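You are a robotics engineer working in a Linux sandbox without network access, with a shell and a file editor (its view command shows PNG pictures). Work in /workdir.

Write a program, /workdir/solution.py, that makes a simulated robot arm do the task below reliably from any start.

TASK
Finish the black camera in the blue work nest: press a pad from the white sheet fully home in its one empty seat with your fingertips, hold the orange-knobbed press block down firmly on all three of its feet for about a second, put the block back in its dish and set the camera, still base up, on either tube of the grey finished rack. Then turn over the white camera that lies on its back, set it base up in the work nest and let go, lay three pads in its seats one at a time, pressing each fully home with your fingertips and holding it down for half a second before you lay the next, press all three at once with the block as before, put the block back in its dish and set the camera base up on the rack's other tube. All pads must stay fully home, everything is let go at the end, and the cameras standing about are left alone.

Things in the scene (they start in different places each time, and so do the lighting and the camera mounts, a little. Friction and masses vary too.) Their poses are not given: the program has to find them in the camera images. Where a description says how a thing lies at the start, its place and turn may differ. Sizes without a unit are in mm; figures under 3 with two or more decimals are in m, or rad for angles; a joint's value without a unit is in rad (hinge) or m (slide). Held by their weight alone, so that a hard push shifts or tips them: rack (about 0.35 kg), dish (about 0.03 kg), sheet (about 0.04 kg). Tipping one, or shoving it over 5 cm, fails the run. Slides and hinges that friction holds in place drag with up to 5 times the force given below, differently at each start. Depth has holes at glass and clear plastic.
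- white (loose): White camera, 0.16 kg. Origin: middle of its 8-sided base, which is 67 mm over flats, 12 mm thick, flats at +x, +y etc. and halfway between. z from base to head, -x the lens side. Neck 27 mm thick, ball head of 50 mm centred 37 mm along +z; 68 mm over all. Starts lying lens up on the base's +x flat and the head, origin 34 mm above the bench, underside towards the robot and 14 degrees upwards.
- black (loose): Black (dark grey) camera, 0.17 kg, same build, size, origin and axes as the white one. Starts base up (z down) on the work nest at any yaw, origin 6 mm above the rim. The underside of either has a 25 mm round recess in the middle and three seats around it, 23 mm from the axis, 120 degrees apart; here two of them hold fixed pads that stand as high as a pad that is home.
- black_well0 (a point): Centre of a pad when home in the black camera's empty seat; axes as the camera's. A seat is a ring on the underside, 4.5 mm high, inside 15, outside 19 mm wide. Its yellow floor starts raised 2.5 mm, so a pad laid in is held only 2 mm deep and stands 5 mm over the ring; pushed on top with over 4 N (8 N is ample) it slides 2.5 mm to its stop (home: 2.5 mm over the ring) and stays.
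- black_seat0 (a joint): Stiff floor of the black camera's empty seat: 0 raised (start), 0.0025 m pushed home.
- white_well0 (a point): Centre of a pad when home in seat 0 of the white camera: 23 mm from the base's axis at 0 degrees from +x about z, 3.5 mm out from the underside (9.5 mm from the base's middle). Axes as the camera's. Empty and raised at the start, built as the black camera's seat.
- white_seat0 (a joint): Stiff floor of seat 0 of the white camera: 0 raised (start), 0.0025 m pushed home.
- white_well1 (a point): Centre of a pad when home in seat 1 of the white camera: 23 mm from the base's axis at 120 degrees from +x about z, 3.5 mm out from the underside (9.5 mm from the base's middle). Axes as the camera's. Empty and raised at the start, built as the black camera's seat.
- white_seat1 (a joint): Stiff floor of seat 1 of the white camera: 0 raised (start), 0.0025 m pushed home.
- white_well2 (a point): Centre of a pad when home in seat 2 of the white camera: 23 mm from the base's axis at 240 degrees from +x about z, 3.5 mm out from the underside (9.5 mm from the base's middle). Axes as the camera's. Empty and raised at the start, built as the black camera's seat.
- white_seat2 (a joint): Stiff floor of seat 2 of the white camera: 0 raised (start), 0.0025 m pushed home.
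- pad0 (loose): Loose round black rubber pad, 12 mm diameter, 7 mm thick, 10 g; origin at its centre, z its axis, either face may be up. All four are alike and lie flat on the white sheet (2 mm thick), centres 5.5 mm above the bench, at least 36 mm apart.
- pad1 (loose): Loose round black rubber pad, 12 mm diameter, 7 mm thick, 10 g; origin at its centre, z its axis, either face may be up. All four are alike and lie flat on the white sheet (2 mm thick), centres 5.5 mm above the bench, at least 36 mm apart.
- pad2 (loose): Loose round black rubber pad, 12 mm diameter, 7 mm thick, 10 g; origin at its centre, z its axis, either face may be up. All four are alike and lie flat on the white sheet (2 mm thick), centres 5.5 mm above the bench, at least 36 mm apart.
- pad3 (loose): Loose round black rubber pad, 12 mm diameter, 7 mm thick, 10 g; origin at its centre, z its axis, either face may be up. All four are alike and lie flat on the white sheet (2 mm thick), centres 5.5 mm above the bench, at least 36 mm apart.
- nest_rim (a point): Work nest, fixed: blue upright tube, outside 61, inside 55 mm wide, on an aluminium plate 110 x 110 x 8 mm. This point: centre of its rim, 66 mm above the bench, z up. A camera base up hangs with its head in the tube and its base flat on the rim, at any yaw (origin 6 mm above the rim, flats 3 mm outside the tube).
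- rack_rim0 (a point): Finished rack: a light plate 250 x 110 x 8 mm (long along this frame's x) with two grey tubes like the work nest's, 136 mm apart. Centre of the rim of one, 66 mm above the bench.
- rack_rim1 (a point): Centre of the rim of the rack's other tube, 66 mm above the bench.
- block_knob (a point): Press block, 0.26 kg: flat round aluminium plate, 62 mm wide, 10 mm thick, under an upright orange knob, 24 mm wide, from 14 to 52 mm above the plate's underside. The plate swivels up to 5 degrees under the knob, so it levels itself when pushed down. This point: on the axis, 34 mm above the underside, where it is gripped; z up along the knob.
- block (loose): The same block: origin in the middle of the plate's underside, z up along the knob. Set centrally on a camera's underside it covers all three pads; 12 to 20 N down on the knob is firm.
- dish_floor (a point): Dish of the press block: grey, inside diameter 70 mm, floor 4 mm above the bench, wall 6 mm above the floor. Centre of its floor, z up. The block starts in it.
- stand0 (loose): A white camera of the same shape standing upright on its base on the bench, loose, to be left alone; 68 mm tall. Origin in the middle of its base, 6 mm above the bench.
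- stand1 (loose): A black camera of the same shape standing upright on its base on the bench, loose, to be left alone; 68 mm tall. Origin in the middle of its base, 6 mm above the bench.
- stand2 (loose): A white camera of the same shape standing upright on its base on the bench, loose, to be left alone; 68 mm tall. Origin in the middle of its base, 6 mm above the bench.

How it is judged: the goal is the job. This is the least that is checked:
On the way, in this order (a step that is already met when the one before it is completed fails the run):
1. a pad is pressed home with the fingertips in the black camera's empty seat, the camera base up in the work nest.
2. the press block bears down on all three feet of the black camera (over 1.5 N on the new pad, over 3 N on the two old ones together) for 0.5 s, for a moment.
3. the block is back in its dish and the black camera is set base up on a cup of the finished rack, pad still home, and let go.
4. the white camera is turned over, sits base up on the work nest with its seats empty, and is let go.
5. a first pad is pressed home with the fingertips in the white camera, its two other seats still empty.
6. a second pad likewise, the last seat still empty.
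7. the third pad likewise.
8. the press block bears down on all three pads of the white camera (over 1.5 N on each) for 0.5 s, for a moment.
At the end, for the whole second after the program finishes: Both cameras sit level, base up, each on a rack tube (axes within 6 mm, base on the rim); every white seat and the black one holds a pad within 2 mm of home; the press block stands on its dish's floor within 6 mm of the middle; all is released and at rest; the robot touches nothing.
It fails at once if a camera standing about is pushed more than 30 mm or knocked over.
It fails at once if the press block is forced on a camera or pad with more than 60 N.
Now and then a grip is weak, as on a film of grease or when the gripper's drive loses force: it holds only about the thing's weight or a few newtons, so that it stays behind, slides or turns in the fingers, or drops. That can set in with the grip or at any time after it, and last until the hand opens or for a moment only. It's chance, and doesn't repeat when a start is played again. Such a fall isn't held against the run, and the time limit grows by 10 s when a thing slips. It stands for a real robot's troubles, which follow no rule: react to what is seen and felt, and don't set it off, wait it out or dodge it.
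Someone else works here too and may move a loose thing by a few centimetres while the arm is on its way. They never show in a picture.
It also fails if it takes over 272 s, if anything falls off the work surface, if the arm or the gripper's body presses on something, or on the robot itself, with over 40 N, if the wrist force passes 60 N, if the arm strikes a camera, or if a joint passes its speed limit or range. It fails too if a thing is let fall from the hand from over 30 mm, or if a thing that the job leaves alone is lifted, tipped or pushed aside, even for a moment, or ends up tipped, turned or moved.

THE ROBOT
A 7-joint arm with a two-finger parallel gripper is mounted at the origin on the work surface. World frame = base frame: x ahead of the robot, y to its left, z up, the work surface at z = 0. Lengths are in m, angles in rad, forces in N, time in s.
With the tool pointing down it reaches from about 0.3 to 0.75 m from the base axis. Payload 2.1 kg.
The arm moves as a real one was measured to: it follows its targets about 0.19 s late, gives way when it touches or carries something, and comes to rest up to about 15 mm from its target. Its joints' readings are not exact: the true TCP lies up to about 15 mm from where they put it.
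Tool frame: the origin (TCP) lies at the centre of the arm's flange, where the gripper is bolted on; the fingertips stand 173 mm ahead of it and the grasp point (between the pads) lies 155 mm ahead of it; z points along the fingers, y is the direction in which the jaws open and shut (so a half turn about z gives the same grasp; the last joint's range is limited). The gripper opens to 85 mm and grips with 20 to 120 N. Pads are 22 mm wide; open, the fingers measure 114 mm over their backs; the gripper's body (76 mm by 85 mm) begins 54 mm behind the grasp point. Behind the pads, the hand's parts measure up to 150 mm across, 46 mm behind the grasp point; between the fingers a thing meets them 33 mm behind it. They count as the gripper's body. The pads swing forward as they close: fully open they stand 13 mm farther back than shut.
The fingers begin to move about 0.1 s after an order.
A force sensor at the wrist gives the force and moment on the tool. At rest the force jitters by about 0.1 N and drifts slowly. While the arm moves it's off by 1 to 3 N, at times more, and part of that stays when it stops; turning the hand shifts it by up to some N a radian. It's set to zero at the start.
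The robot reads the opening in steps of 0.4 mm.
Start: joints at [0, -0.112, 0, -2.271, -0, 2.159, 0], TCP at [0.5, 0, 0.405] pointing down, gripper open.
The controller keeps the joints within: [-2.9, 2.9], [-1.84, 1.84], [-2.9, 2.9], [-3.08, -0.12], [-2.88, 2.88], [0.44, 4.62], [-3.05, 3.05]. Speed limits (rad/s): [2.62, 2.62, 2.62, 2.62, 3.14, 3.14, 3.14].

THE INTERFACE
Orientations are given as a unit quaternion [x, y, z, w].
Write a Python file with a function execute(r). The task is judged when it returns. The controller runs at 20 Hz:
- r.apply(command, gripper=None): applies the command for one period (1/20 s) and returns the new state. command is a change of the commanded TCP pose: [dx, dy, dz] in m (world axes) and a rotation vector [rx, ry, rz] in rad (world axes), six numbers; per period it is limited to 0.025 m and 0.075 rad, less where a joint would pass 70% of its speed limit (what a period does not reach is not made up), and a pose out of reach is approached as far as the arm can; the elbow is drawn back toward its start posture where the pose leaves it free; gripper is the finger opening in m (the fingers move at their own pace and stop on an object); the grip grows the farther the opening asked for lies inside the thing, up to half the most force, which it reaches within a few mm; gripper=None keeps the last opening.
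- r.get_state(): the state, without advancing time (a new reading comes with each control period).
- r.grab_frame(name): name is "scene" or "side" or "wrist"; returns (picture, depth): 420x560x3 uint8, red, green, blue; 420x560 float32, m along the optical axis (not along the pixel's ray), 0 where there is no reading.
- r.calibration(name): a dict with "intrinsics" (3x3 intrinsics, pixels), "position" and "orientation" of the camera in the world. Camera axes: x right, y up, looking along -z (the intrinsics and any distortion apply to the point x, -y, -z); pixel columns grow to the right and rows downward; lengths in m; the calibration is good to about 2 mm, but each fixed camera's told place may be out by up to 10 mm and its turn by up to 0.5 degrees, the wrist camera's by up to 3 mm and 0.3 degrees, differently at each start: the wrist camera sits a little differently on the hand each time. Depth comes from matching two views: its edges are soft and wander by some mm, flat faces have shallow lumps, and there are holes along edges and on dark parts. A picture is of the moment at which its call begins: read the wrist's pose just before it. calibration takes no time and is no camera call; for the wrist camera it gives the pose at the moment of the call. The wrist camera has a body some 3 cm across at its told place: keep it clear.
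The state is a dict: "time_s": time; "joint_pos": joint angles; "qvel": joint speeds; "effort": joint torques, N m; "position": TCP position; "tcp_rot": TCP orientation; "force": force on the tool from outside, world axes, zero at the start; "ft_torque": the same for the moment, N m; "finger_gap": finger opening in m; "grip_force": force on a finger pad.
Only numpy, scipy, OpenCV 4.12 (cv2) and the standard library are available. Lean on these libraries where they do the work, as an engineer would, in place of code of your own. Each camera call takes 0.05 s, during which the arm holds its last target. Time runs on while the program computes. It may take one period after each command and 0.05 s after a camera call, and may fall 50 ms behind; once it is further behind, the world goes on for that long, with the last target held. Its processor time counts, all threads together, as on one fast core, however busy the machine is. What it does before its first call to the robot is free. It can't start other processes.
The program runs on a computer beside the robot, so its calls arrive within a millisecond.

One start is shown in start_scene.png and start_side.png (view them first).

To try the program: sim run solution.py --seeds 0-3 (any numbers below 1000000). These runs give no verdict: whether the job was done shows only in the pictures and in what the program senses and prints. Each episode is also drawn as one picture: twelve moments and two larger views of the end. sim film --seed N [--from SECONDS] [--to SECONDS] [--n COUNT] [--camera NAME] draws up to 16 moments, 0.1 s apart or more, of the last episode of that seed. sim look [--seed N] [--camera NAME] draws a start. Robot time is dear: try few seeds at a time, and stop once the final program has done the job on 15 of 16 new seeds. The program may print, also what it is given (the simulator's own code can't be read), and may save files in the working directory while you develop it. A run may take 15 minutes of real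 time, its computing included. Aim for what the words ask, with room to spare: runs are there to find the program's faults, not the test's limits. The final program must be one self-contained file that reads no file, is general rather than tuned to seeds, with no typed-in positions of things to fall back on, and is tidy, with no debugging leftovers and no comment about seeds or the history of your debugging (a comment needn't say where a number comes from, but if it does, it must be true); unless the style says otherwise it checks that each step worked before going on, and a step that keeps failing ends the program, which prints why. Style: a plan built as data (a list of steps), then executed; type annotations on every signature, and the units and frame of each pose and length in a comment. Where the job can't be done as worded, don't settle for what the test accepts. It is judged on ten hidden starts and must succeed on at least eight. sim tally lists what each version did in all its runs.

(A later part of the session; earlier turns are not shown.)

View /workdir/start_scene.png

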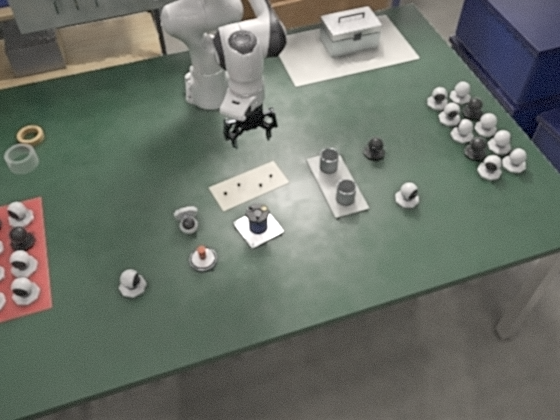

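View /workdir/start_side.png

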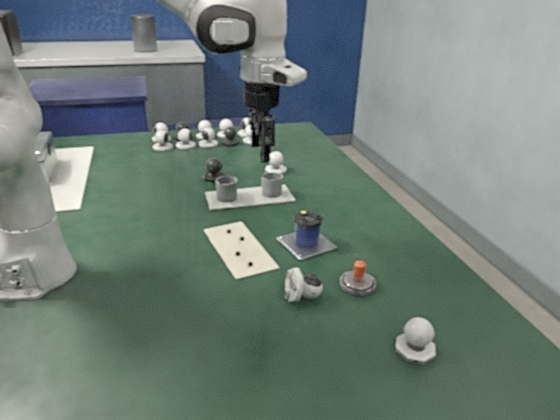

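```bash
cd /workdir; rm d/p1.pkl.bak 2>/dev/null; cat > solution.py <<'E'
"""Fit rubber pads to two cameras, press them with the block and rack the cameras.

Units are m, rad, N and s unless a comment says otherwise.
World frame: the robot's base, z up, bench at z = 0.
Tool frame: the flange, z along the fingers, y along the jaws' travel.
A hand pose is [x, y, z, yaw, tilt]: the world place of the shut fingertips, the heading of the
tool's x axis, and the angle by which the fingers lean from straight down towards that heading.

Everything is found with the wrist camera. Each picture also refines an estimate of the joints'
reading errors and the camera's mount, so that pictures and moves agree across the bench.
"""
from functools import partial
from typing import Any, Callable, NamedTuple, Optional, Sequence

import cv2
import numpy as np
from scipy import ndimage
from scipy.optimize import approx_fprime, least_squares
from scipy.spatial.transform import Rotation

Array = np.ndarray
UP = np.array([0.0, 0.0, 1.0])  # world

# Heights above the bench (m, world).
RIM_Z = 0.066
UNDERSIDE_Z = 0.078  # of a camera hanging in a tube
SEAT_FLOOR_Z = UNDERSIDE_Z + 0.0025  # while raised
SEAT_RING_Z = UNDERSIDE_Z + 0.0045
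PAD_HOME_Z = UNDERSIDE_Z + 0.007  # top of a pad that is home
SHEET_Z = 0.002
PLATE_Z = 0.008
DISH_FLOOR_Z = 0.004
LYING_Z = 0.034  # origin of a lying camera
CLEAR_Z = 0.105  # whatever travels above this clears everything on the bench

# Sizes of the things (m, rad; in their own frames).
PAD_WIDTH, PAD_THICK = 0.012, 0.007
BASE_WIDTH, BASE_THICK = 0.067, 0.012
NECK_RADIUS, HEAD_RADIUS, HEAD_OFFSET = 0.0135, 0.025, 0.037
LYING_TILT = np.radians(76.0)  # of a lying camera's axis from straight down
TUBE_RADIUS, TUBE_SPACING = 0.029, 0.136  # radius to the middle of the wall
DISH_RADIUS = 0.0365  # likewise
KNOB_WIDTH, KNOB_TOP = 0.024, 0.052

# The hand (m, tool frame).
TIP = np.array([0.0, 0.0, 0.173])  # shut fingertips
FINGER_WIDTH = 0.022
OPEN = 0.085
PAD_OPENING = 0.026
PAD_PROTRUSION = 0.0032  # of a gripped pad beyond the fingertips
BASE_DEPTH = 0.009  # of a gripped base's middle behind the fingertips
KNOB_DEPTH = 0.035  # of a gripped knob's top behind the fingertips

# The arm: modified Denavit-Hartenberg rows (a in m, d in m, sine of the twist), joints in rad.
LINKS = [(0, 0.333, 0), (0, 0, -1), (0, 0.316, 1), (0.0825, 0, 1), (-0.0825, 0.384, -1), (0, 0, 1),
         (0.088, 0.107, 1)]
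START_JOINTS = np.array([0, -0.112, 0, -2.271, 0, 2.159, 0])
JOINT_MIN = np.array([-2.9, -1.84, -2.9, -3.08, -2.88, 0.44, -3.05])
JOINT_MAX = np.array([2.9, 1.84, 2.9, -0.12, 2.88, 4.62, 3.05])
# It behaves as a joint spring beside a Cartesian spring, with dry friction in every joint.
JOINT_STIFFNESS = np.diag([40.0, 30, 50, 25, 35, 25, 10])  # N m / rad
TOOL_STIFFNESS = np.diag([400.0, 400, 400, 15, 15, 15])  # N / m, N m / rad
JOINT_FRICTION = np.array([0.72, 1.0, 0.7, 0.68, 0.75, 0.7, 0.29])  # N m
HAND_SAG = 2.2  # N of the hand's weight that the arm does not carry by itself

# Pressing (N, s).
PAD_FORCE, PAD_HOLD = 10.0, 0.8
BLOCK_FORCE, BLOCK_HOLD = 16.0, 1.2
CAMERA_WEIGHT, BLOCK_WEIGHT = 1.6, 2.55

# Hand poses from which the reachable bench is searched: (radius in m, azimuth in rad), world.
SURVEY_SWEEPS = [[(0.48, 0.55), (0.50, 0.0), (0.50, -0.55)],
                 [(0.58, -0.8), (0.60, -0.27), (0.60, 0.27), (0.58, 0.8), (0.38, 0.4), (0.38, -0.4)]]
SURVEY_Z = 0.40  # m, world
TRIES = 4  # per step


class StepFailed(Exception):
    """A step's check did not pass; the step may be tried again."""


class Slipped(StepFailed):
    """The thing in the hand is gone."""


class CameraFell(StepFailed):
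    """A finished camera is no longer in a tube, so its work has to be gone over again."""


# ---------------------------------------------------------------- geometry

def frame(rotation: Array, origin: Sequence[float]) -> Array:
    """4x4 transform from a rotation matrix and an origin (m)."""
    result = np.eye(4)
    result[:3, :3], result[:3, 3] = rotation, origin
    return result


def to_parent(pose: Array, points: Array) -> Array:
    """Points (m) given in a 4x4 frame, in that frame's parent."""
    return points @ pose[:3, :3].T + pose[:3, 3]


def to_local(pose: Array, points: Array) -> Array:
    """Points (m) given in a 4x4 frame's parent, in that frame."""
    return (points - pose[:3, 3]) @ pose[:3, :3]


def twist(goal: Array, start: Array) -> Array:
    """Shift (m) and rotation vector (rad), world axes, from one 4x4 frame to another."""
    turn = Rotation.from_matrix(goal[:3, :3] @ start[:3, :3].T)
    return np.r_[goal[:3, 3] - start[:3, 3], turn.as_rotvec()]


def pointing(yaw: float, tilt: float = 0.0) -> Array:
    """World rotation whose z axis leans `tilt` from straight down towards the heading `yaw`."""
    return Rotation.from_euler("ZYX", [yaw, -tilt, np.pi]).as_matrix()


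def hand_pose(point: Array, yaw: float, tilt: float = 0.0, tool_point: Array = TIP) -> Array:
    """The hand pose that puts `tool_point` (m, tool) at `point` (m, world)."""
    return np.r_[point + pointing(yaw, tilt) @ (TIP - tool_point), yaw, tilt]


def tool_frame(pose: Array) -> Array:
    """The tool's 4x4 world frame at a hand pose."""
    rotation = pointing(pose[3], pose[4])
    return frame(rotation, pose[:3] - rotation @ TIP)


def at_height(place: Array, z: float) -> Array:
    """A world point or hand pose moved to the height z (m)."""
    return np.r_[place[:2], z, place[3:]]


def apart(points: Array, point: Array) -> Array:
    """Horizontal distance (m) of one or more world points from another."""
    return np.linalg.norm(points[..., :2] - point[:2], axis=-1)


def azimuth(point: Array) -> float:
    """Heading (rad) of a world point from the robot's base."""
    return float(np.arctan2(point[1], point[0]))


def finger_reach(gap: float) -> float:
    """Tool z (m) of the fingertips at an opening (m); they swing on links 57 mm long."""
    return TIP[2] - 0.0568 + float(np.sqrt(0.0571 ** 2 - (gap / 2 - 0.0062) ** 2))


def link_frames(joints: Array) -> Array:
    """The seven links' 4x4 world frames; the last is the tool's."""
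    frames, pose = [], np.eye(4)
    for (a, d, s), cos, sin in zip(LINKS, np.cos(joints), np.sin(joints)):
        c = 1 - abs(s)
        pose = pose @ [[cos, -sin, 0, a], [sin * c, cos * c, -s, -s * d], [sin * s, cos * s, c, c * d],
                       [0, 0, 0, 1]]
        frames.append(pose)
    return np.array(frames)


def flange(joints: Array) -> Array:
    """The tool's 4x4 world frame."""
    return link_frames(joints)[-1]


def jacobian(joints: Array, tool_point: Sequence[float] = (0, 0, 0)) -> Array:
    """6x7 Jacobian, world axes, of a point (m, tool)."""
    frames = link_frames(joints)
    axes, levers = frames[:, :3, 2], to_parent(frames[-1], np.array(tool_point)) - frames[:, :3, 3]
    return np.vstack([np.cross(axes, levers).T, axes.T])


def joint_path(joints: Array, start: Array, goal: Array, count: int = 12) -> Array:
    """Joint angles (rad) at even steps along the straight way between two hand poses."""
    path = []
    for pose in np.linspace(start, goal, count + 1):
        for _ in range(2):
            joints = joints + np.linalg.pinv(jacobian(joints)) @ twist(tool_frame(pose), flange(joints))
        path.append(joints)
    return np.array(path)


def ease(path: Array) -> float:
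    """How far a joint path keeps from singularities and joint stops; 1 or more is ample."""
    dexterity = min(np.linalg.svd(jacobian(joints), compute_uv=False)[-1] for joints in path[1:])
    margin = np.minimum(path[1:] - JOINT_MIN, JOINT_MAX - path[1:]).min()
    return float(min(dexterity / 0.11, margin / 0.15))


def clearance(pose: Array, gap: float, points: Array) -> float:
    """Least distance (m) from world points to the hand at a hand pose and opening (m)."""
    boxes = np.array([  # centre and half size (m, tool)
        [[0, 0, 0.150], [0.011, gap / 2 + 0.015, 0.023]],  # fingers
        [[0, 0, 0.120], [0.020, gap / 2 + 0.035, 0.015]],  # finger links
        [[0, 0, 0.085], [0.020, 0.075, 0.025]],  # knuckles
        [[0, 0, 0.050], [0.038, 0.043, 0.051]],  # body
        [[-0.076, -0.013, 0.030], [0.020, 0.020, 0.020]],  # wrist camera
        [[0, 0, -0.085], [0.060, 0.060, 0.085]]])  # wrist
    outside = np.abs(to_local(tool_frame(pose), points)[:, None] - boxes[:, 0]) - boxes[:, 1]
    return float(np.linalg.norm(np.maximum(outside, 0), axis=-1).min(initial=1.0))


# ---------------------------------------------------------------- calibration and pictures

class Calibration:
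    """Kalman estimate of what is wrong with the joint readings and the wrist camera's told pose.

    State: 0-6 joint offsets (rad), 7-9 mount shift (m) and 10-12 mount turn (rad) in the camera's
    frame, 13 depth scale error, 14-15 a landmark's x and y (m, world).
    """

    def __init__(self, r: Any) -> None:
        told = r.calibration("wrist")
        self.intrinsics = np.array(told["intrinsics"])
        optical = Rotation.from_quat(told["orientation"]).as_matrix() @ np.diag([1, -1, -1])
        self.mount = np.linalg.inv(flange(r.get_state()["joint_pos"])) @ frame(optical, told["position"])
        self.state = np.zeros(16)
        self.covariance = np.diag(np.r_[1e-4, [0.015] * 6, [0.002] * 3, [0.003] * 3, 0.004, 1, 1] ** 2)

    def tool(self, joints: Array, state: Array) -> Array:
        """The tool's true 4x4 world frame at the joint readings."""
        return flange(joints + state[:7])

    def camera(self, joints: Array, state: Array) -> Array:
        """The wrist camera's true 4x4 world frame (x right, y down, z ahead)."""
        error = frame(Rotation.from_rotvec(state[10:13]).as_matrix(), state[7:10])
        return self.tool(joints, state) @ self.mount @ error

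    def update(self, residual: Callable[[Array], Array], noise: float) -> None:
        """Take in a measurement: residual(state) should be zero, give or take `noise`."""
        self.covariance[1:7, 1:7] += np.eye(6) * 1e-4 ** 2
        state = self.state
        for _ in range(2):
            slope = np.atleast_2d(approx_fprime(state, residual, 1e-6))
            spread = slope @ self.covariance @ slope.T + np.eye(len(slope)) * noise ** 2
            gain = np.linalg.solve(spread, slope @ self.covariance).T
            state = self.state + gain @ (slope @ (state - self.state) - residual(state))
        self.state, self.covariance = state, self.covariance - gain @ spread @ gain.T


class View:
    """One wrist picture, with the world point (m) of every pixel."""

    def __init__(self, picture: Array, depth: Array, joints: Array, calibration: Calibration) -> None:
        self.rgb = picture.astype(np.float32)
        self.depth, self.valid = depth, depth > 0
        self.joints, self.calibration = joints, calibration
        rows, columns = np.indices(depth.shape)
        self.rays = np.dstack([columns, rows, np.ones(depth.shape)]) @ np.linalg.inv(calibration.intrinsics).T
        self.register()

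    def register(self) -> None:
        """Place the picture in the world by the present calibration; pixels without depth get z = -1."""
        state = self.calibration.state
        self.tool = self.calibration.tool(self.joints, state)
        self.camera = self.calibration.camera(self.joints, state)
        self.points = to_parent(self.camera, self.rays * (self.depth * (1 + state[13]))[..., None])
        self.height = self.points[..., 2]
        self.height[~self.valid] = -1.0

    def level(self) -> None:
        """Refine the calibration from the green bench, which is the plane z = 0."""
        sample = np.s_[::5, ::5]
        red, green, blue = np.moveaxis(self.rgb[sample], -1, 0)
        bench = (green > red + 6) & (green > blue) & (np.abs(self.height[sample]) < 0.035)
        if bench.sum() < 500:
            return
        world = self.points[sample][bench]
        plane, flat = np.c_[world[:, :2], np.ones(len(world))], np.ones(len(world), bool)
        for _ in range(3):
            misfit = world[:, 2] - plane @ np.linalg.lstsq(plane[flat], world[flat, 2], rcond=None)[0]
            flat = np.abs(misfit) < 4 * np.median(np.abs(misfit))
        rows, columns = np.nonzero(bench)
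        cells = (rows // 21 * 10 + columns // 23)[flat]
        seen = (self.rays[sample] * self.depth[sample][..., None])[bench][flat]  # m, camera frame
        means = np.array([seen[cells == cell].mean(0) for cell in np.flatnonzero(np.bincount(cells) > 120)])
        if len(means):
            self.calibration.update(
                lambda x: to_parent(self.calibration.camera(self.joints, x), means * (1 + x[13]))[:, 2], 0.0007)
            self.register()

    def on_plane(self, rays: Array, z: float, camera: Optional[Array] = None) -> Array:
        """World points (m) at which rays (camera frame) meet the height z."""
        camera = self.camera if camera is None else camera
        directions = rays @ camera[:3, :3].T
        return camera[:3, 3] + directions * (z - camera[2, 3]) / directions[..., 2:]

    def cloud(self, low: float, high: float) -> Array:
        """World points (m) between two heights."""
        return self.points[(self.height > low) & (self.height < high)]


# ---------------------------------------------------------------- finding things

def patches(mask: Array, least: int, margin: int = 0) -> list[tuple[tuple[slice, ...], Array]]:
    """A mask's connected parts of `least` pixels or more, each as (window, mask in the window)."""
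    _, labels, stats, _ = cv2.connectedComponentsWithStats(mask.astype(np.uint8))
    found = []
    for label in np.flatnonzero(stats[1:, 4] >= least) + 1:
        x, y, width, height, _ = stats[label]
        window = np.s_[max(y - margin, 0):y + height + margin, max(x - margin, 0):x + width + margin]
        found.append((window, labels[window] == label))
    return found


def outline(points: Array) -> tuple[Array, float, Array]:
    """Centre (m), area (m2) and corners (m) of the convex outline of world points seen from above."""
    corners = cv2.convexHull(np.float32(points[:, :2] * 1000))[:, 0]
    moments = cv2.moments(corners)
    centre = np.array([moments["m10"], moments["m01"]]) / max(moments["m00"], 1e-6)
    return centre / 1000, moments["m00"] / 1e6, corners / 1000


def find_empty_seats(view: View) -> list[tuple[Array, Array]]:
    """Yellow floors of a camera in a tube, each as (centre in m, world; its ray in the camera frame)."""
    red, green, blue = np.moveaxis(view.rgb, -1, 0)
    yellow = (green - blue > 0.2 * green + 5) & (np.abs(red - green - 0.05 * red) < 0.13 * red)
    seats = []
    for window, mask in patches(yellow, 30):
        if abs(np.median(view.height[window][mask]) - SEAT_FLOOR_Z) > 0.008:
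            continue
        # The ring hides the floor's near edge, so its outline seems to lie a little higher.
        centre, area, _ = outline(view.on_plane(view.rays[window][mask], SEAT_FLOOR_Z + 0.0005))
        solid = mask.sum() > 0.75 * cv2.contourArea(cv2.convexHull(np.int32(np.argwhere(mask))))
        if solid and 90e-6 < area < 230e-6:
            seats.append((np.r_[centre, SEAT_FLOOR_Z], view.rays[window][mask].mean(0)))
    return seats


class Pad(NamedTuple):
    """A pad as seen."""
    foot: Array  # middle of its footprint on whatever it rests on (m, world)
    height: float  # of its top above that (m)
    corners: Array  # of its outline (m, world x and y)


def find_pads(view: View) -> list[Pad]:
    """Small dark things of a pad's size that stand proud of their surroundings."""
    focal = view.calibration.intrinsics[0, 0]
    size = int(0.028 * focal / view.camera[2, 3]) | 1  # pixels
    green = cv2.GaussianBlur(view.rgb[..., 1], (3, 3), 0)
    dark = green < 0.66 * cv2.morphologyEx(green, cv2.MORPH_CLOSE, np.ones((size, size)))
    disc = cv2.getStructuringElement(cv2.MORPH_ELLIPSE, (size // 6 | 1,) * 2)
    pads = []
    for window, mask in patches(cv2.morphologyEx(np.uint8(dark), cv2.MORPH_OPEN, disc), 35, size // 3):
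        heights, valid = view.height[window], view.valid[window]
        around = valid & (ndimage.distance_transform_edt(~mask) > size / 6)
        if (mask & valid).sum() < 10 or around.sum() < 10:
            continue
        ground, top = np.median(heights[around]), np.percentile(heights[mask & valid], 75)
        if not (-0.005 < ground < PAD_HOME_Z and 0.003 < top - ground < 0.015):
            continue
        level = min((SHEET_Z, PLATE_Z, UNDERSIDE_Z), key=lambda z: abs(z - ground))
        red_around, green_around, _ = np.median(view.rgb[window][around], axis=0)
        if ground < 0.004 and green_around > red_around + 6:
            level = 0.0
        elif abs(level - ground) > 0.003:
            level = ground
        mask &= green[window] < (np.median(green[window][mask]) + 0.9 * green_around) / 2
        if mask.sum() < 25:
            continue
        centre, area, corners = outline(view.on_plane(view.rays[window][mask], level + PAD_THICK / 2))
        if 60e-6 < area < 220e-6 and apart(corners, centre).max() < 0.011:
            pads.append(Pad(np.r_[centre, level], float(top - ground), corners))
    return pads


def find_knob(view: View) -> Optional[Array]:
    """Middle of the orange knob's top (m, world)."""
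    red, green, blue = np.moveaxis(view.rgb, -1, 0)
    orange = (red > 1.25 * green) & (green > 1.08 * blue) & (view.height > 0.03) & (view.height < 0.15)
    for window, mask in sorted(patches(orange, 120), key=lambda patch: -patch[1].sum()):
        top = np.percentile(view.height[window][mask], 85)
        cap = mask & (view.height[window] > top - 0.004)
        centre, area, _ = outline(view.on_plane(view.rays[window][cap], top))
        if 200e-6 < area < 700e-6:
            return np.r_[centre, np.median(view.height[window][cap])]
    return None


def find_upturned(view: View, tube: Array) -> Optional[tuple[Array, float]]:
    """A camera level on a tube's rim: middle of its underside (m, world) and heading of a flat (rad)."""
    points = view.cloud(UNDERSIDE_Z - 0.004, PAD_HOME_Z + 0.006)
    points = points[apart(points, tube) < 0.05]
    if len(points) < 500 or np.mean(np.abs(points[:, 2] - UNDERSIDE_Z) < 0.0025) < 0.45:
        return None
    centre, area, corners = outline(points)
    if not 3000e-6 < area < 4600e-6:
        return None
    angles = np.radians(np.arange(360))
    extents = (corners @ [np.cos(angles), np.sin(angles)]).max(0)
    return np.r_[centre, UNDERSIDE_Z], float(angles[extents.reshape(8, 45).sum(0).argmin()])


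def fit_ring(points: Array, guess: Array, radius: float, search: float) -> Optional[Array]:
    """Centre (m, world x and y) of a hollow upright ring among world points, within `search` of a guess."""
    cell = 0.002  # m
    half = int((radius + search) / cell) + 4
    points = points[apart(points, guess) < half * cell]
    edges = (np.arange(-half, half + 2) - 0.5) * cell
    filled = np.histogram2d(*(points[:, :2] - guess[:2]).T, bins=[edges, edges])[0] > 0
    distance = np.hypot(*np.mgrid[-half:half + 1, -half:half + 1]) * cell
    wall, hollow = np.abs(distance - radius) < 0.0025, distance < radius - 0.009
    score = cv2.filter2D(np.float32(filled), -1, np.float32(wall / wall.sum() - hollow / hollow.sum()),
                         borderType=cv2.BORDER_CONSTANT) * (distance <= search)
    if score.max() < 0.3:
        return None
    centre = guess[:2] + (np.array(np.unravel_index(score.argmax(), score.shape)) - half) * cell
    cells = guess[:2] + (np.argwhere(filled) - half) * cell
    cells = cells[np.abs(apart(cells, centre) - radius) < 0.007]
    return least_squares(lambda c: apart(cells, c) - radius, centre, loss="soft_l1", f_scale=0.002).x


def find_tube(points: Array, guess: Array, search: float) -> Optional[Array]:
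    """Centre of an empty tube's rim (m, world) among world points."""
    centre = fit_ring(points[(points[:, 2] > 0.052) & (points[:, 2] < 0.09)], guess, TUBE_RADIUS, search)
    return None if centre is None else np.r_[centre, RIM_Z]


def find_dish(view: View, guess: Array) -> Optional[Array]:
    """Centre of the empty dish's floor (m, world)."""
    centre = fit_ring(view.cloud(0.0068, 0.014), guess, DISH_RADIUS, 0.06)
    return None if centre is None else np.r_[centre, DISH_FLOOR_Z]


def tall_things(points: Array) -> list[Array]:
    """World points (m) above the bench, split into the separate things they belong to."""
    points = points[(points[:, 2] > 0.02) & (np.linalg.norm(points[:, :2], axis=1) < 0.9)]
    if not len(points):
        return []
    cells = ((points[:, :2] - points[:, :2].min(0)) / 0.004).astype(int)
    counts = np.zeros(cells.max(0) + 1)
    np.add.at(counts, tuple(cells.T), 1)
    labels = ndimage.label(counts >= 3, np.ones((3, 3)))[0]
    owners = labels[tuple(cells.T)]
    return [points[owners == label] for label in np.flatnonzero(np.bincount(labels.ravel()) > 25) if label]


def camera_distance(points: Array) -> Array:
    """Signed distance (m) of points (m, a camera's own frame) from that camera's surface."""
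    x, y, z = np.abs(points[:, 0]), np.abs(points[:, 1]), points[:, 2]
    base = np.maximum(np.maximum.reduce([x, y, (x + y) / np.sqrt(2)]) - BASE_WIDTH / 2, np.abs(z) - BASE_THICK / 2)
    neck = np.maximum(np.hypot(x, y) - NECK_RADIUS, np.abs(z - 0.015) - 0.015)
    head = np.linalg.norm(points - [0, 0, HEAD_OFFSET], axis=1) - HEAD_RADIUS
    return np.minimum.reduce([base, neck, head])


def find_lying(things: Sequence[Array]) -> Optional[Array]:
    """A lying camera among the things: [x, y, z, yaw], its origin (m, world) and its axis' heading."""
    best, best_share = None, 0.72
    for thing in things:
        middle = outline(thing)[0]
        if apart(thing, middle).max() > 0.09 or np.ptp(thing[:, :2], axis=0).max() < 0.055:
            continue
        points = thing[::len(thing) // 300 + 1]

        def misfit(place: Array, points: Array = points) -> Array:
            return camera_distance((points - [place[0], place[1], LYING_Z]) @ pointing(place[2], LYING_TILT))

        starts = [np.r_[middle - 0.02 * pointing(yaw)[:2, 0], yaw] for yaw in np.radians(np.arange(0, 360, 20))]
        for start in sorted(starts, key=lambda place: np.abs(misfit(place)).mean())[:3]:
            fit = least_squares(misfit, start, loss="soft_l1", f_scale=0.001, x_scale=[1, 1, 30], max_nfev=25)
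            share = np.mean(np.abs(fit.fun) < 0.003)
            if share > best_share:
                best, best_share = np.r_[fit.x[:2], LYING_Z, fit.x[2]], share
    return best


def find_held_camera(view: View) -> Optional[tuple[Array, float]]:
    """The gripped camera's origin (m, tool) and the hand's tilt (rad) at which its base is level."""
    points = to_local(view.tool, view.points[view.valid & (view.depth < 0.24)])
    grip = np.array([0, 0, finger_reach(BASE_WIDTH) - BASE_DEPTH])
    points = points[(np.abs(points[:, 1]) < 0.027) & (np.linalg.norm(points - grip, axis=1) < 0.06)][::3, ::2]
    if len(points) < 500:
        return None
    candidates = []
    for tilt in np.radians(np.arange(-86, 30, 2)):
        levels = points @ [-np.sin(tilt), np.cos(tilt)]
        counts, edges = np.histogram(levels, np.arange(levels.min(), levels.max() + 0.002, 0.001))
        peak = edges[np.convolve(counts, [1, 2, 1], "same").argmax()] + 0.0005
        candidates.append(points[np.abs(levels - peak) < 0.0015])
    underside = max(candidates, key=len)
    along = np.linalg.svd(underside - underside.mean(0), full_matrices=False)[2][0]
    along *= np.sign(along[0] - along[1])
    axis = np.array([-along[1], along[0]])
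    near, far = np.percentile(underside @ along, [0.5, 99.5])
    if not 0.045 < far - near < 0.078:
        return None
    x, z = along * (near + far) / 2 + axis * (np.mean(underside @ axis) + BASE_THICK / 2)
    return np.array([x, 0, z]), float(np.arctan2(along[1], along[0]))


def find_fingertips(view: View, edge: Array) -> Optional[Array]:
    """Ray (camera frame) to the shut fingertips' near edge (m, tool), seen against the white sheet."""
    intrinsics = view.calibration.intrinsics
    expected = intrinsics @ to_local(view.camera, to_parent(view.tool, edge))
    column, row = (expected[:2] / expected[2]).astype(int) - [42, 20]
    zoom = 4
    grey = cv2.resize(view.rgb[row:row + 40, column:column + 84, 0], None, fx=zoom, fy=zoom)
    parts = patches(grey < 0.62 * np.median(grey[:4 * zoom]), 150 * zoom ** 2, grey.size)
    if not parts:
        return None
    fingers = max((mask for _, mask in parts), key=np.sum)
    top = np.argmax(fingers.sum(1) > 22 * zoom)
    across = np.flatnonzero(fingers[top:top + 2 * zoom].any(0))
    if top == 0 or not 30 < np.ptp(across) / zoom < 50:
        return None
    pixel = [column + ((across[0] + across[-1]) / 2 + 0.5) / zoom - 0.5, row + top / zoom - 0.5, 1]
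    return np.linalg.solve(intrinsics, pixel)


# ---------------------------------------------------------------- the arm

class Arm:
    """Moves the fingertips through true world poses and presses with a set force."""

    def __init__(self, r: Any) -> None:
        self.r = r
        self.state = r.get_state()
        self.calibration = Calibration(r)
        self.commanded = flange(START_JOINTS)  # the controller's target (4x4, by the joint readings)
        self.goal = hand_pose(to_parent(self.commanded, TIP), 0.0)
        self.trim = np.zeros(7)  # integral torque (N m)
        self.push = 0.0  # N, downwards
        self.opening = OPEN  # m
        self.held_width = 0.0  # m, zero while the hand is empty
        self.held_weight = 0.0  # N

    @property
    def joints(self) -> Array:
        """True joint angles (rad)."""
        return self.state["joint_pos"] + self.calibration.state[:7]

    @property
    def tool(self) -> Array:
        """The tool's true 4x4 world frame."""
        return flange(self.joints)

    @property
    def tip(self) -> Array:
        """True place of the shut fingertips (m, world)."""
        return to_parent(self.tool, TIP)

    def tick(self, firm: bool = True, integrate: bool = False) -> None:
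        """Steer towards the goal for one period; only a firm arm works against its joints' friction."""
        joints, goal = self.joints, tool_frame(self.goal)
        full, tip = jacobian(joints), jacobian(joints, TIP)[:3]
        inverse = np.linalg.pinv(full)
        step = inverse @ twist(goal, flange(joints))
        step += inverse @ twist(goal, flange(joints + step))
        # The wrist may stick a little off its angles; the big joints then place the fingertips.
        slack = np.clip(step[4:], -0.008, 0.008)
        step += np.r_[np.linalg.pinv(tip[:, :4]) @ tip[:, 4:] @ slack, -slack]

        stiffness = JOINT_STIFFNESS + full.T @ TOOL_STIFFNESS @ full
        error = step - 0.1 * inverse @ full @ self.state["qvel"]  # once this command takes hold
        spring = np.clip(stiffness @ error, -0.4, 0.4)
        torque = self.trim + tip[2] * (HAND_SAG + self.held_weight - self.push)
        if firm:
            torque += 1.1 * JOINT_FRICTION * np.clip(error / 0.0008, -1, 1) + 0.3 * spring
            self.trim = np.clip(0.99 * self.trim + 0.08 * spring * integrate, -1.0, 1.0)

        target = flange(self.state["joint_pos"] + step + np.linalg.solve(stiffness, torque))
        command = twist(target, self.commanded)
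        command /= max(1, np.linalg.norm(command[:3]) / 0.024, np.linalg.norm(command[3:]) / 0.072,
                       np.abs(inverse @ command).max() / 0.07)
        self.commanded = frame(Rotation.from_rotvec(command[3:]).as_matrix() @ self.commanded[:3, :3],
                               self.commanded[:3, 3] + command[:3])
        self.state = self.r.apply(command, self.opening)
        if self.state["finger_gap"] < self.held_width - 0.004:
            self.held_width = self.held_weight = self.push = 0.0
            raise Slipped("it slipped out of the fingers")

    def settle(self, tolerance: float) -> bool:
        """Wait for the fingertips to rest within `tolerance` (m) of the goal; False if they do not."""
        calm = 0
        for count in range(45):
            before = self.tip
            self.tick(integrate=count > 3)
            near = np.linalg.norm(self.tip - self.goal[:3]) < tolerance
            calm = calm + 1 if near and np.linalg.norm(self.tip - before) < tolerance / 3 else 0
            if calm == 2:
                return True
        return False

    def move(self, pose: Array, tolerance: Optional[float] = 0.002, speed: float = 0.35) -> bool:
        """Go straight to a hand pose at up to `speed` (m/s) and, given a tolerance (m), settle there."""
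        start = self.goal
        length = np.linalg.norm(twist(tool_frame(pose), tool_frame(start))[:3])
        turn = np.linalg.norm(pose[3:] - start[3:])
        duration = max(1.5 * length / speed, np.sqrt(6 * length), 1.5 * turn, np.sqrt(1.5 * turn), 0.05)
        if length > 0.03 or turn > 0.1:
            path = joint_path(self.joints, start, pose)
            if ease(path) < 0.25:
                raise StepFailed("the way is out of the arm's reach")
            duration = max(duration, 1.5 * np.abs(np.diff(path, axis=0)).max() * (len(path) - 1) / 1.1)
        for share in np.linspace(0, 1, int(np.ceil(duration * 20)) + 1)[1:]:
            self.goal = start + (pose - start) * share ** 2 * (3 - 2 * share)
            self.tick()
        return tolerance is None or self.settle(tolerance)

    def travel(self, pose: Array, hang: float = 0.0, tolerance: Optional[float] = 0.002) -> None:
        """Go to a hand pose over everything on the bench, with a load `hang` (m) below the fingertips."""
        safe = CLEAR_Z + hang
        if self.goal[2] < safe - 0.006:
            self.move(at_height(self.goal, safe), 0.012)
        if pose[2] < safe - 0.006:
            self.move(at_height(pose, safe), 0.012)
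        self.move(pose, tolerance)

    def creep(self, z: float) -> None:
        """Lower the fingertips slowly to the height z (m, world), pausing whenever they stray sideways."""
        for _ in range(60):
            if apart(self.tip, self.goal) < 0.0006:
                self.goal = at_height(self.goal, max(z, self.goal[2] - 0.0005))
            self.tick()
            if self.goal[2] == z:
                break
        for _ in range(12):
            self.tick()
            if self.tip[2] < z + 0.0004:
                break

    def resting_force(self) -> float:
        """Upward force (N, world) on the tool, averaged over a moment at rest."""
        readings = []
        for _ in range(4):
            self.tick(firm=False)
            readings.append(self.state["force"][2])
        return float(np.mean(readings))

    def press(self, force: float, hold: float, lowest: float) -> float:
        """Sink until `force` (N) has pushed back for `hold` (s); the fingertips' height then (m, world)."""
        zero, felt, held, heights = self.resting_force(), 0.0, 0, []
        try:
            for _ in range(int(hold * 20) + 100):
                heights.append(self.tip[2])
                if heights[-1] < lowest:
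                    break
                self.goal = at_height(self.goal, heights[-1])
                self.push = min(self.push + np.clip(0.2 * (force - felt), -1.0, 1.0), force + 5.0)
                self.tick(firm=felt < 1.5)
                felt = (felt + self.state["force"][2] - zero) / 2
                held = held + 1 if felt > 0.85 * force - 0.5 and np.ptp(heights[-3:]) < 0.0003 else 0
                if held > hold * 20:
                    return float(self.tip[2])
            raise StepFailed("nothing pushed back where it should have")
        finally:
            for push in np.linspace(self.push, 0, 5)[1:]:
                self.push = push
                self.tick(firm=False)

    def set_fingers(self, opening: float) -> None:
        """Let go of whatever is held, order an opening (m) and wait for the fingers to stop."""
        self.opening, self.held_width, self.held_weight = opening, 0.0, 0.0
        gaps = []
        while len(gaps) < 5 or (np.ptp(gaps[-3:]) > 0.0005 and len(gaps) < 30):
            self.tick(firm=False)
            gaps.append(self.state["finger_gap"])

    def grip(self, width: float, weight: float) -> None:
        """Close on a thing of a known width (m) and weight (N)."""
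        opening = self.opening
        self.set_fingers(width - 0.008)
        gap = self.state["finger_gap"]
        if abs(gap - width) > 0.003:
            self.set_fingers(opening)
            raise StepFailed(f"the fingers stopped {gap * 1000:.1f} mm apart, not {width * 1000:.0f} mm")
        self.held_width, self.held_weight = width, weight
        self.goal = np.r_[self.tip, self.goal[3:]]

    def look(self) -> View:
        """Take a wrist picture and refine the calibration with it."""
        self.tick(firm=False)
        view = View(*self.r.grab_frame("wrist"), self.state["joint_pos"], self.calibration)
        view.level()
        return view


# ---------------------------------------------------------------- the job

def need(finding: Optional[Any], what: str) -> Any:
    """A finder's result, which the step cannot do without."""
    if finding is None:
        raise StepFailed(f"could not see {what}")
    return finding


class Job:
    """What is known of the bench, and the steps that work on it. Places are in m, world frame."""

    def __init__(self, r: Any) -> None:
        self.arm = Arm(r)
        self.clutter = np.empty((0, 3))  # points on everything tall
        self.nest = np.zeros(3)  # rim centre
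        self.free_tubes: list[Array] = []  # rim centres
        self.pads: list[Array] = []  # feet of the loose pads
        self.spare_spot = np.zeros(3)  # where a pad was last taken from the sheet
        self.open_seat: Optional[Array] = None  # seat whose pad is laid but not known to be home
        self.seats: Optional[list[Array]] = None  # empty seats in the nest, if known
        self.knob = np.zeros(3)  # top of the block's knob
        self.dish = np.zeros(3)  # floor centre
        self.lying = np.zeros(3)  # where a camera was last known to lie
        self.load = TIP  # underside of the gripped block (m, tool)

    # Looking.

    def best_yaw(self, point: Array, gap: float, yaws: Array, own_radius: float) -> float:
        """Of the headings, the most natural at which the hand at `point` clears all but its own target."""
        others = self.clutter[(apart(self.clutter, point) > own_radius) & (apart(self.clutter, point) < 0.15)]
        return max(yaws, key=lambda yaw: min(clearance(hand_pose(point, yaw), gap, others), 0.02)
                   - 0.003 * abs(yaw - azimuth(point)))

    def free_yaw(self, point: Array, gap: float, own_radius: float) -> float:
        """A heading at which to grip a round thing."""
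        return self.best_yaw(point, gap, azimuth(point) + np.radians(np.arange(-90, 91, 15)), own_radius)

    def look_at(self, point: Array, z: float, ahead: float, hang: float = 0.0, yaw: Optional[float] = None) -> View:
        """View a point with the fingertips at the height z and `ahead` of it, out of the line of sight."""
        yaw = azimuth(point) if yaw is None else yaw
        self.arm.travel(hand_pose(at_height(point, z), yaw, 0.0, TIP - [ahead, 0, 0]), hang)
        return self.arm.look()

    def look_past_load(self, point: Array, hang: float) -> View:
        """View a point that the thing in the hand would hide from straight above."""
        far_out = np.linalg.norm(point[:2]) > 0.66
        return self.look_at(point, CLEAR_Z + hang, 0.055, hang, azimuth(point) + (np.pi / 2 if far_out else 0))

    def inspect_nest(self) -> Optional[tuple[Array, float]]:
        """Note the empty seats of the camera in the nest; returns what find_upturned does."""
        view = self.look_at(self.nest, 0.15, 0.02)
        self.seats = [seat for seat, _ in find_empty_seats(view) if apart(seat, self.nest) < 0.035]
        return find_upturned(view, self.nest)

    def sweep(self, stations: Sequence[tuple[float, float]]) -> list[View]:
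        """Pictures from high above, with an empty hand."""
        self.arm.travel(at_height(self.arm.goal, max(self.arm.goal[2], CLEAR_Z)), tolerance=None)
        self.arm.opening = OPEN
        views = []
        for radius, heading in stations:
            self.arm.travel(np.array([radius * np.cos(heading), radius * np.sin(heading), SURVEY_Z, heading, 0]))
            views.append(self.arm.look())
        return views

    def search(self, finder: Callable[[View], Optional[Any]], what: str) -> Any:
        """Sweep the bench until the finder has a result."""
        for stations in SURVEY_SWEEPS:
            for station in stations:
                finding = finder(self.sweep([station])[0])
                if finding is not None:
                    return finding
        return need(None, f"{what} anywhere on the bench")

    def sight_landmark(self, view: View) -> None:
        """Refine the calibration from the black camera's empty seat, which has not moved yet."""
        calibration, seats = self.arm.calibration, find_empty_seats(view)
        if len(seats) == 1:
            calibration.update(lambda x: view.on_plane(seats[0][1], SEAT_FLOOR_Z + 0.0005,
                                                       calibration.camera(view.joints, x))[:2] - x[14:], 0.0006)
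            view.register()

    def survey(self) -> None:
        """Find everything the job needs."""
        views: list[View] = []
        for stations in SURVEY_SWEEPS:
            fresh = [self.arm.look()] + self.sweep(stations)
            for view in fresh:
                self.sight_landmark(view)
            views += fresh
            missing = self.map_bench(views)
            if not missing:
                return
        raise StepFailed("could not see " + ", ".join(missing))

    def map_bench(self, views: Sequence[View]) -> list[str]:
        """Note where things are in the survey's pictures; returns the names of any not found."""
        for view in views:
            view.register()
        cloud = np.vstack([view.cloud(0.02, 0.1) for view in views])
        things = tall_things(cloud)
        middles = [outline(thing)[0] for thing in things]
        nests = [found[0] for view in views for seat, _ in find_empty_seats(view) for middle in middles
                 if apart(seat, middle) < 0.035 and (found := find_upturned(view, middle)) is not None]
        knobs = [knob for view in views if (knob := find_knob(view)) is not None]
        tubes = [tube for middle in middles if (tube := find_tube(cloud, middle, 0.03)) is not None]
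        racks = [[a, b] for a in tubes for b in tubes if abs(apart(a, b) - TUBE_SPACING) < 0.008]
        lying = find_lying(things)
        pads: list[Array] = []
        for pad in (pad for view in views for pad in find_pads(view)):
            if pad.foot[2] == SHEET_Z and all(apart(pad.foot, other) > 0.015 for other in pads):
                pads.append(pad.foot)
        findings = {"the nest": nests, "the block": knobs, "the rack": racks, "four pads": len(pads) >= 4,
                    "the lying camera": lying is not None}
        missing = [name for name, found in findings.items() if not found]
        if not missing:
            self.nest = at_height(np.median(nests, axis=0), RIM_Z)
            self.knob = np.median(knobs, axis=0)
            self.dish = at_height(self.knob, DISH_FLOOR_Z)
            self.free_tubes = sorted(racks[0], key=lambda tube: -np.linalg.norm(tube))
            self.pads = sorted(pads, key=lambda pad: apart(pad, self.nest))
            self.lying = lying[:3]
            tall = np.vstack(things)
            racked = np.vstack([tall[apart(tall, tube) < 0.04] for tube in racks[0]]) + 0.02 * UP
            self.clutter = np.unique(np.round(np.vstack([tall, racked])[::4] / 0.006), axis=0) * 0.006
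        return missing

    # Pads.

    def hover_over_pad(self) -> Pad:
        """Find the next loose pad and stop just above it."""
        arm, known = self.arm, self.pads[0]

        def nearest(view: View) -> Optional[Pad]:
            loose = [pad for pad in find_pads(view) if pad.foot[2] < 0.02]
            return min(loose, key=lambda pad: apart(pad.foot, known), default=None)

        pad = nearest(self.look_at(known, CLEAR_Z, 0.0)) or self.search(nearest, "a loose pad")
        arm.opening = PAD_OPENING
        for _ in range(3):
            known = pad.foot
            pose = hand_pose(known + 0.03 * UP, self.free_yaw(known, PAD_OPENING, 0.0), 0.0, TIP - [0.01, 0, 0])
            (arm.move if apart(arm.goal, pose) < 0.02 and abs(arm.goal[3] - pose[3]) < 0.1 else arm.travel)(pose)
            pad = need(nearest(arm.look()), "the pad from close by")
            if apart(pad.foot, known) < 0.008:
                break
        else:
            raise StepFailed("the pad does not stay put")
        self.pads.sort(key=lambda other: apart(other, pad.foot))
        self.pads[0] = pad.foot
        return pad

    def gauge_fingertips(self) -> None:
        """Learn exactly where the fingertips are by resting them on a pad and looking at them."""
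        arm, calibration = self.arm, self.arm.calibration
        self.sight_landmark(self.look_at(self.nest, 0.15, 0.02))
        need(self.inspect_nest(), "the black camera in the nest")
        top = self.hover_over_pad().foot + PAD_THICK * UP
        arm.opening = 0.0
        arm.move(hand_pose(top + 0.006 * UP, arm.goal[3], 0.0, TIP + [0.004, 0, 0]), 0.001)
        if abs(arm.press(4.0, 0.15, top[2] - 0.009) - top[2]) > 0.0055:
            raise StepFailed("the fingertips missed the pad")
        view, edge = arm.look(), TIP - [FINGER_WIDTH / 2, 0, 0]
        ray = need(find_fingertips(view, edge), "the fingertips")

        def residual(x: Array) -> Array:
            tool = calibration.tool(view.joints, x)
            seen = to_local(calibration.camera(view.joints, x), to_parent(tool, edge))
            return np.r_[seen[:2] - ray[:2] * seen[2], to_parent(tool, TIP)[2] - top[2]]

        calibration.update(residual, 0.0001)
        arm.goal = np.r_[arm.tip, arm.goal[3:]]

    def pick_pad(self, foot: Array, yaw: float) -> Array:
        """Grip a pad by its upper half and lift it a little; returns the middle of its lower face (m, tool)."""
        arm = self.arm
        arm.opening = PAD_OPENING
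        arm.move(hand_pose(foot + (PAD_THICK + 0.003) * UP, yaw), 0.002)
        arm.move(hand_pose(foot + PAD_PROTRUSION * UP, yaw), 0.0005, 0.025)
        if np.linalg.norm(arm.tip - arm.goal[:3]) > 0.0015:
            raise StepFailed("the fingers did not get down around the pad")
        arm.grip(PAD_WIDTH, 0.1)
        held = to_local(arm.tool, foot) * [1, 0, 1]
        arm.move(at_height(arm.goal, arm.goal[2] + 0.012), None)
        return held

    def lay_pad(self, held: Array) -> None:
        """Lay the gripped pad, its lower face at `held` (m, tool), in an empty seat and let go."""
        arm, yaw = self.arm, azimuth(self.nest)
        wanted = max(self.seats, key=np.linalg.norm)
        view = self.look_at(wanted, CLEAR_Z, 0.014, yaw=yaw)
        seat = min((seat for seat, _ in find_empty_seats(view)), key=lambda s: apart(s, wanted), default=wanted)
        arm.move(hand_pose(at_height(seat, SEAT_RING_Z + 0.004), yaw, 0.0, held), 0.0005, 0.05)
        arm.creep(hand_pose(seat, yaw, 0.0, held)[2])
        self.open_seat = seat
        arm.set_fingers(PAD_WIDTH + 0.008)
        arm.move(at_height(arm.goal, PAD_HOME_Z + 0.009), 0.002)

    def press_pad(self, seat: Array) -> bool:
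        """Press the pad in a seat with shut fingertips; True if it ends as low as a pad that is home."""
        arm = self.arm
        arm.set_fingers(0.0)
        arm.move(hand_pose(at_height(seat, PAD_HOME_Z + 0.0055), arm.goal[3]), 0.001)
        return abs(arm.press(PAD_FORCE, PAD_HOLD, UNDERSIDE_Z - 0.005) - PAD_HOME_Z) < 0.0011

    def retrieve_pad(self, seat: Array) -> None:
        """Carry a pad that sits askew on its seat back to the sheet."""
        arm = self.arm
        view = self.look_at(seat, CLEAR_Z + 0.01, 0.014)
        seen = [pad.foot for pad in find_pads(view) if apart(pad.foot, seat) < 0.025]
        foot = min(seen, key=lambda place: apart(place, seat), default=seat)
        held = self.pick_pad(at_height(foot, SEAT_FLOOR_Z), arm.goal[3])
        arm.travel(hand_pose(self.spare_spot + 0.003 * UP, self.free_yaw(self.spare_spot, PAD_OPENING, 0.0), 0.0, held))
        arm.set_fingers(PAD_OPENING)

    def fit_pad(self, left_empty: int) -> None:
        """Fill one seat of the camera in the nest, after which `left_empty` seats remain."""
        arm = self.arm
        if self.open_seat is not None:
            seat, self.open_seat, self.seats = self.open_seat, None, None
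            self.retrieve_pad(seat)
        if self.seats is None:
            need(self.inspect_nest(), "a camera level in the nest")
        if len(self.seats) <= left_empty:
            return
        pad = self.hover_over_pad()
        try:
            held = self.pick_pad(pad.foot, arm.goal[3])
            if pad.foot[2] == SHEET_Z:
                self.spare_spot = pad.foot
            self.lay_pad(held)
        except Slipped:
            self.pads[0] = arm.tip
            raise
        home = self.press_pad(self.open_seat)
        need(self.inspect_nest(), "the camera level in the nest")
        if not home or len(self.seats) != left_empty:
            raise StepFailed("the pad did not go home")
        self.open_seat = None
        self.pads.pop(0)

    # The press block.

    def pick_block(self) -> None:
        """Grip the block by its knob wherever it stands, unless it is in the hand already."""
        arm = self.arm
        if arm.held_width:
            return
        knob = find_knob(self.look_at(self.knob, max(CLEAR_Z, self.knob[2] + 0.04), 0.01))
        if knob is None:
            knob = self.search(find_knob, "the block")
        arm.opening = 0.06
        yaw = self.free_yaw(knob - KNOB_DEPTH * UP, arm.opening, 0.03)
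        arm.travel(hand_pose(knob + 0.025 * UP, yaw, 0.0, TIP - [0.01, 0, 0]))
        self.knob = need(find_knob(arm.look()), "the knob from close by")
        arm.move(hand_pose(self.knob + 0.008 * UP, yaw), 0.004)
        if not arm.move(hand_pose(self.knob - KNOB_DEPTH * UP, yaw), 0.0015, 0.1):
            raise StepFailed("the fingers did not get down around the knob")
        arm.grip(KNOB_WIDTH, BLOCK_WEIGHT)
        self.load = to_local(arm.tool, self.knob - KNOB_TOP * UP) * [1, 0, 1]

    def lose_block(self) -> None:
        """Note that the block has come down under the hand, and open the fingers clear of its knob."""
        on_camera = apart(self.arm.tip, self.nest) < 0.04
        self.knob = at_height(self.arm.tip, KNOB_TOP + (PAD_HOME_Z if on_camera else 0.0))
        self.arm.goal = np.r_[self.arm.tip, self.arm.goal[3:]]
        self.arm.set_fingers(0.06)
        self.arm.move(at_height(self.arm.goal, max(self.arm.goal[2], self.knob[2] + 0.04)), 0.005)

    def press_with_block(self) -> None:
        """Hold the block down on the three feet of the camera in the nest."""
        arm = self.arm
        if not arm.held_width and apart(self.knob, self.nest) > 0.04:
            self.nest = at_height(need(self.inspect_nest(), "the camera level in the nest")[0], RIM_Z)
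        try:
            self.pick_block()
            pose = hand_pose(at_height(self.nest, PAD_HOME_Z), azimuth(self.nest), 0.0, self.load)
            arm.travel(at_height(pose, pose[2] + 0.02), 0.02, 0.003)
            arm.move(at_height(pose, pose[2] + 0.004), 0.001, 0.05)
            height = arm.press(BLOCK_FORCE + BLOCK_WEIGHT, BLOCK_HOLD, pose[2] - 0.012)
            arm.move(at_height(pose, height + 0.025), 0.005)
        except Slipped:
            self.lose_block()
            raise

    def return_block(self) -> None:
        """Stand the block in the middle of its dish and let go."""
        arm = self.arm
        try:
            self.pick_block()
            dish = find_dish(self.look_past_load(self.dish, 0.025), self.dish)
            self.dish = need(dish, "the dish")
            yaw = self.free_yaw(self.dish + (KNOB_TOP - KNOB_DEPTH) * UP, 0.05, 0.04)
            pose = hand_pose(self.dish, yaw, 0.0, self.load)
            arm.travel(at_height(pose, pose[2] + 0.014), 0.025, 0.0015)
            arm.move(at_height(pose, pose[2] + 0.003), 0.0015, 0.04)
            arm.press(BLOCK_WEIGHT + 1.5, 0.1, pose[2] - 0.012)
        except Slipped:
            self.lose_block()
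            raise
        arm.set_fingers(0.05)
        self.knob = self.dish + KNOB_TOP * UP
        self.knob = need(find_knob(self.look_at(self.dish, CLEAR_Z, 0.01, yaw=yaw)), "the block")
        if apart(self.knob, self.dish) > 0.005 or abs(self.knob[2] - DISH_FLOOR_Z - KNOB_TOP) > 0.0025:
            raise StepFailed("the block is not down in the middle of its dish")

    # Cameras.

    def hang_camera(self, tube: Array, yaw: float) -> None:
        """Lower the gripped camera head first into a tube, let go and back away."""
        arm = self.arm
        above = at_height(tube, CLEAR_Z + HEAD_OFFSET + HEAD_RADIUS - 0.02)
        origin, tilt = need(find_held_camera(arm.look()), "the camera in the hand")
        for _ in range(3):
            arm.move(hand_pose(above, yaw, tilt, origin))
            origin, tilt = need(find_held_camera(arm.look()), "the camera in the hand")
            if abs(tilt - arm.goal[4]) < 0.06:
                break
        pose = hand_pose(at_height(tube, RIM_Z + BASE_THICK / 2), yaw, tilt, origin)
        arm.move(at_height(pose, pose[2] + 0.05), 0.0015, 0.1)
        arm.move(at_height(pose, pose[2] + 0.004), 0.003, 0.06)
        arm.press(CAMERA_WEIGHT + 2.0, 0.1, pose[2] - 0.012)
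        arm.set_fingers(OPEN)
        arm.move(np.r_[arm.goal[:3] - 0.03 * pointing(yaw, tilt)[:, 2] + 0.03 * UP, yaw, tilt], 0.005, 0.1)
        arm.move(at_height(arm.goal, 0.15), None)

    def rack_camera(self) -> None:
        """Move the camera from the nest to a free tube of the rack."""
        arm = self.arm
        found = self.inspect_nest()
        if found is None:
            raise CameraFell("the camera is not in the nest")
        middle, flat = found
        arm.opening = OPEN
        origin = np.array([0, 0, finger_reach(BASE_WIDTH) - BASE_DEPTH])  # m, tool
        base = middle - BASE_THICK / 2 * UP
        yaws = flat + np.pi / 4 * np.arange(-4, 4)
        yaw = self.best_yaw(base, OPEN, yaws[np.abs(yaws - azimuth(base)) < 1.7], 0.05)
        arm.move(hand_pose(base + 0.03 * UP, yaw, 0.0, origin), 0.003)
        if not arm.move(hand_pose(base, yaw, 0.0, origin), 0.001, 0.08):
            raise StepFailed("the fingers did not get down around the base")
        arm.grip(BASE_WIDTH, CAMERA_WEIGHT)
        try:
            arm.move(at_height(arm.goal, arm.goal[2] + 0.055), None, 0.08)
            view = self.look_past_load(self.free_tubes[0], 0.05)
            tube = need(find_tube(view.cloud(0.02, 0.09), self.free_tubes[0], 0.06), "the rack's tube")
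            self.hang_camera(tube, self.free_yaw(tube, OPEN, 0.05))
        except Slipped:
            self.lying = arm.tip
            raise
        if find_upturned(self.look_at(tube, 0.15, 0.02, yaw=arm.goal[3]), tube) is None:
            raise CameraFell("the camera does not sit level on the rack")
        self.free_tubes.pop(0)

    def pick_lying(self) -> tuple[Array, float]:
        """Grip the lying camera by its base; returns what find_held_camera would."""
        arm = self.arm

        def finder(view: View) -> Optional[Array]:
            return find_lying(tall_things(view.cloud(0.02, 0.075)))

        found = finder(self.look_at(self.lying, 0.15, 0.02))
        if found is None:
            found = self.search(finder, "the lying camera")
        arm.opening = OPEN
        origin = np.array([0, 0, finger_reach(BASE_WIDTH) - BASE_DEPTH + 0.002])  # m, tool
        others = self.clutter[apart(self.clutter, self.lying) > 0.075]

        def grasp(place: Array, tilt: float, back: float = 0.0) -> Array:
            turn = (place[3] - azimuth(place) + np.pi) % (2 * np.pi) - np.pi
            return hand_pose(place[:3], azimuth(place) + np.clip(turn, -2.9, 2.9), tilt, origin + [0, 0, back])

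        def merit(tilt: float) -> float:
            pose = grasp(found, tilt)
            room = clearance(pose, OPEN, others) / 0.015
            return min(ease(joint_path(arm.joints, arm.goal, pose)), room, 1.0) + 0.2 * tilt

        for _ in range(3):
            tilt = max(np.radians([0, 6, 12, 18, 24, 30]), key=merit)
            arm.travel(grasp(found, tilt, 0.075))
            before, found = found, need(finder(arm.look()), "the lying camera from close by")
            self.lying = found[:3]
            if apart(found, before) < 0.01:
                break
        arm.move(grasp(found, tilt, 0.04), 0.003)
        if not arm.move(grasp(found, tilt), 0.0015, 0.08):
            raise StepFailed("the fingers did not get down around the base")
        arm.grip(BASE_WIDTH, CAMERA_WEIGHT)
        self.clutter = others
        return origin, tilt - LYING_TILT

    def turn_into_nest(self) -> None:
        """Turn the lying camera base up and leave it in the nest."""
        arm = self.arm
        view = self.look_at(self.nest, 0.15, 0.04)
        self.nest = need(find_tube(view.cloud(0.02, 0.09), self.nest, 0.015), "the empty nest")
        origin, tilt = self.pick_lying()
        try:
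            arm.move(at_height(arm.goal, CLEAR_Z + 0.06), 0.012, 0.2)
            others = self.clutter[apart(self.clutter, self.nest) > 0.05]
            above = at_height(self.nest, CLEAR_Z + HEAD_OFFSET + HEAD_RADIUS)

            def merit(yaw: float) -> float:
                room = clearance(hand_pose(self.nest, yaw, tilt, origin), OPEN, others) / 0.015
                way = ease(joint_path(arm.joints, arm.goal, hand_pose(above, yaw, tilt, origin))) / 1.4
                return min(way, room, 1.0) - 0.05 * abs(yaw - arm.goal[3])

            yaw = max(azimuth(self.nest) + np.radians([-130, -110, -90, -70, 70, 90, 110, 130]), key=merit)
            arm.move(hand_pose(above, yaw, tilt, origin), 0.004)
            self.hang_camera(self.nest, yaw)
        except Slipped:
            self.lying = arm.tip
            raise
        need(self.inspect_nest(), "the camera level in the nest")


# ---------------------------------------------------------------- the plan

class Step(NamedTuple):
    """One part of the job; its action checks its own result and raises StepFailed if that is wrong."""
    name: str
    action: Callable[[Job], None]


FINISH_CAMERA = [
    Step("press the feet with the block", Job.press_with_block),
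    Step("put the block back in its dish", Job.return_block),
    Step("set the camera on the rack", Job.rack_camera),
]
LYING_CAMERA = [
    Step("turn the lying camera into the nest", Job.turn_into_nest),
    Step("fit the first pad", partial(Job.fit_pad, left_empty=2)),
    Step("fit the second pad", partial(Job.fit_pad, left_empty=1)),
    Step("fit the third pad", partial(Job.fit_pad, left_empty=0)),
    *FINISH_CAMERA,
]
PLAN = [
    Step("survey the bench", Job.survey),
    Step("gauge the fingertips", Job.gauge_fingertips),
    Step("fit the black camera's pad", partial(Job.fit_pad, left_empty=0)),
    *FINISH_CAMERA,
    *LYING_CAMERA,
]


def execute(r: Any) -> None:
    """Carry out the plan; a step that keeps failing ends the program."""
    cv2.setNumThreads(1)
    job, steps, failures = Job(r), list(PLAN), 0
    while steps:
        step = steps[0]
        try:
            step.action(job)
        except StepFailed as failure:
            failures += 1
            print(f"{job.arm.state['time_s']:5.1f} s  failed to {step.name}: {failure}")
            if failures == TRIES:
                print(f"Stopping: could not {step.name} in {TRIES} tries.")
                return
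            if isinstance(failure, CameraFell):
                steps[:1] = LYING_CAMERA
        else:
            print(f"{job.arm.state['time_s']:5.1f} s  done: {step.name}")
            steps, failures = steps[1:], 0
    print("Job finished.")
E
cat > t0.py <<'E'
import pickle,glob,time,numpy as np,cv2
from solution import *
np.set_printoptions(precision=1,suppress=True,linewidth=220)
class FR:
    def __init__(s,f): s.f=f
    def calibration(s,n): return s.f[3]
    def get_state(s): return s.f[4]
mm=lambda x: None if x is None else np.array(x)*1e3
for D in sorted(glob.glob('d/p2_*')):
    fr=[pickle.load(open(f,'rb')) for f in sorted(glob.glob(D+'/*.pkl'))]
    j=Job(FR(fr[0]));c=j.arm.calibration;V=[]
    for f in fr:
        t=time.process_time();v=View(f[1],f[2],f[4]['joint_pos'],c);v.level();t=time.process_time()-t
        if len(V)<13:j.sight_landmark(v)
        V.append(v);print(round(t,3),c.state*1e3)
        if len(V)==4:
            t=time.process_time();print(j.map_bench(V),time.process_time()-t,mm(j.nest),mm(j.knob),mm(j.free_tubes),mm(j.pads),mm(j.lying),len(j.clutter))
    for v in V:
        v.register();u=find_upturned(v,j.nest)
        print('seat',[mm(s) for s,_ in find_empty_seats(v)],'up',u and (mm(u[0]),np.degrees(u[1]).round()),'knob',mm(find_knob(v)),'tube',[mm(find_tube(v.cloud(.02,.09),t,.05)) for t in j.free_tubes],'ly',mm(find_lying(tall_things(v.cloud(.02,.075)))))
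        print('    pads',*[mm(np.r_[p.foot,p.height]) for p in find_pads(v)])
E
OMP_NUM_THREADS=1 python3 t0.py
```

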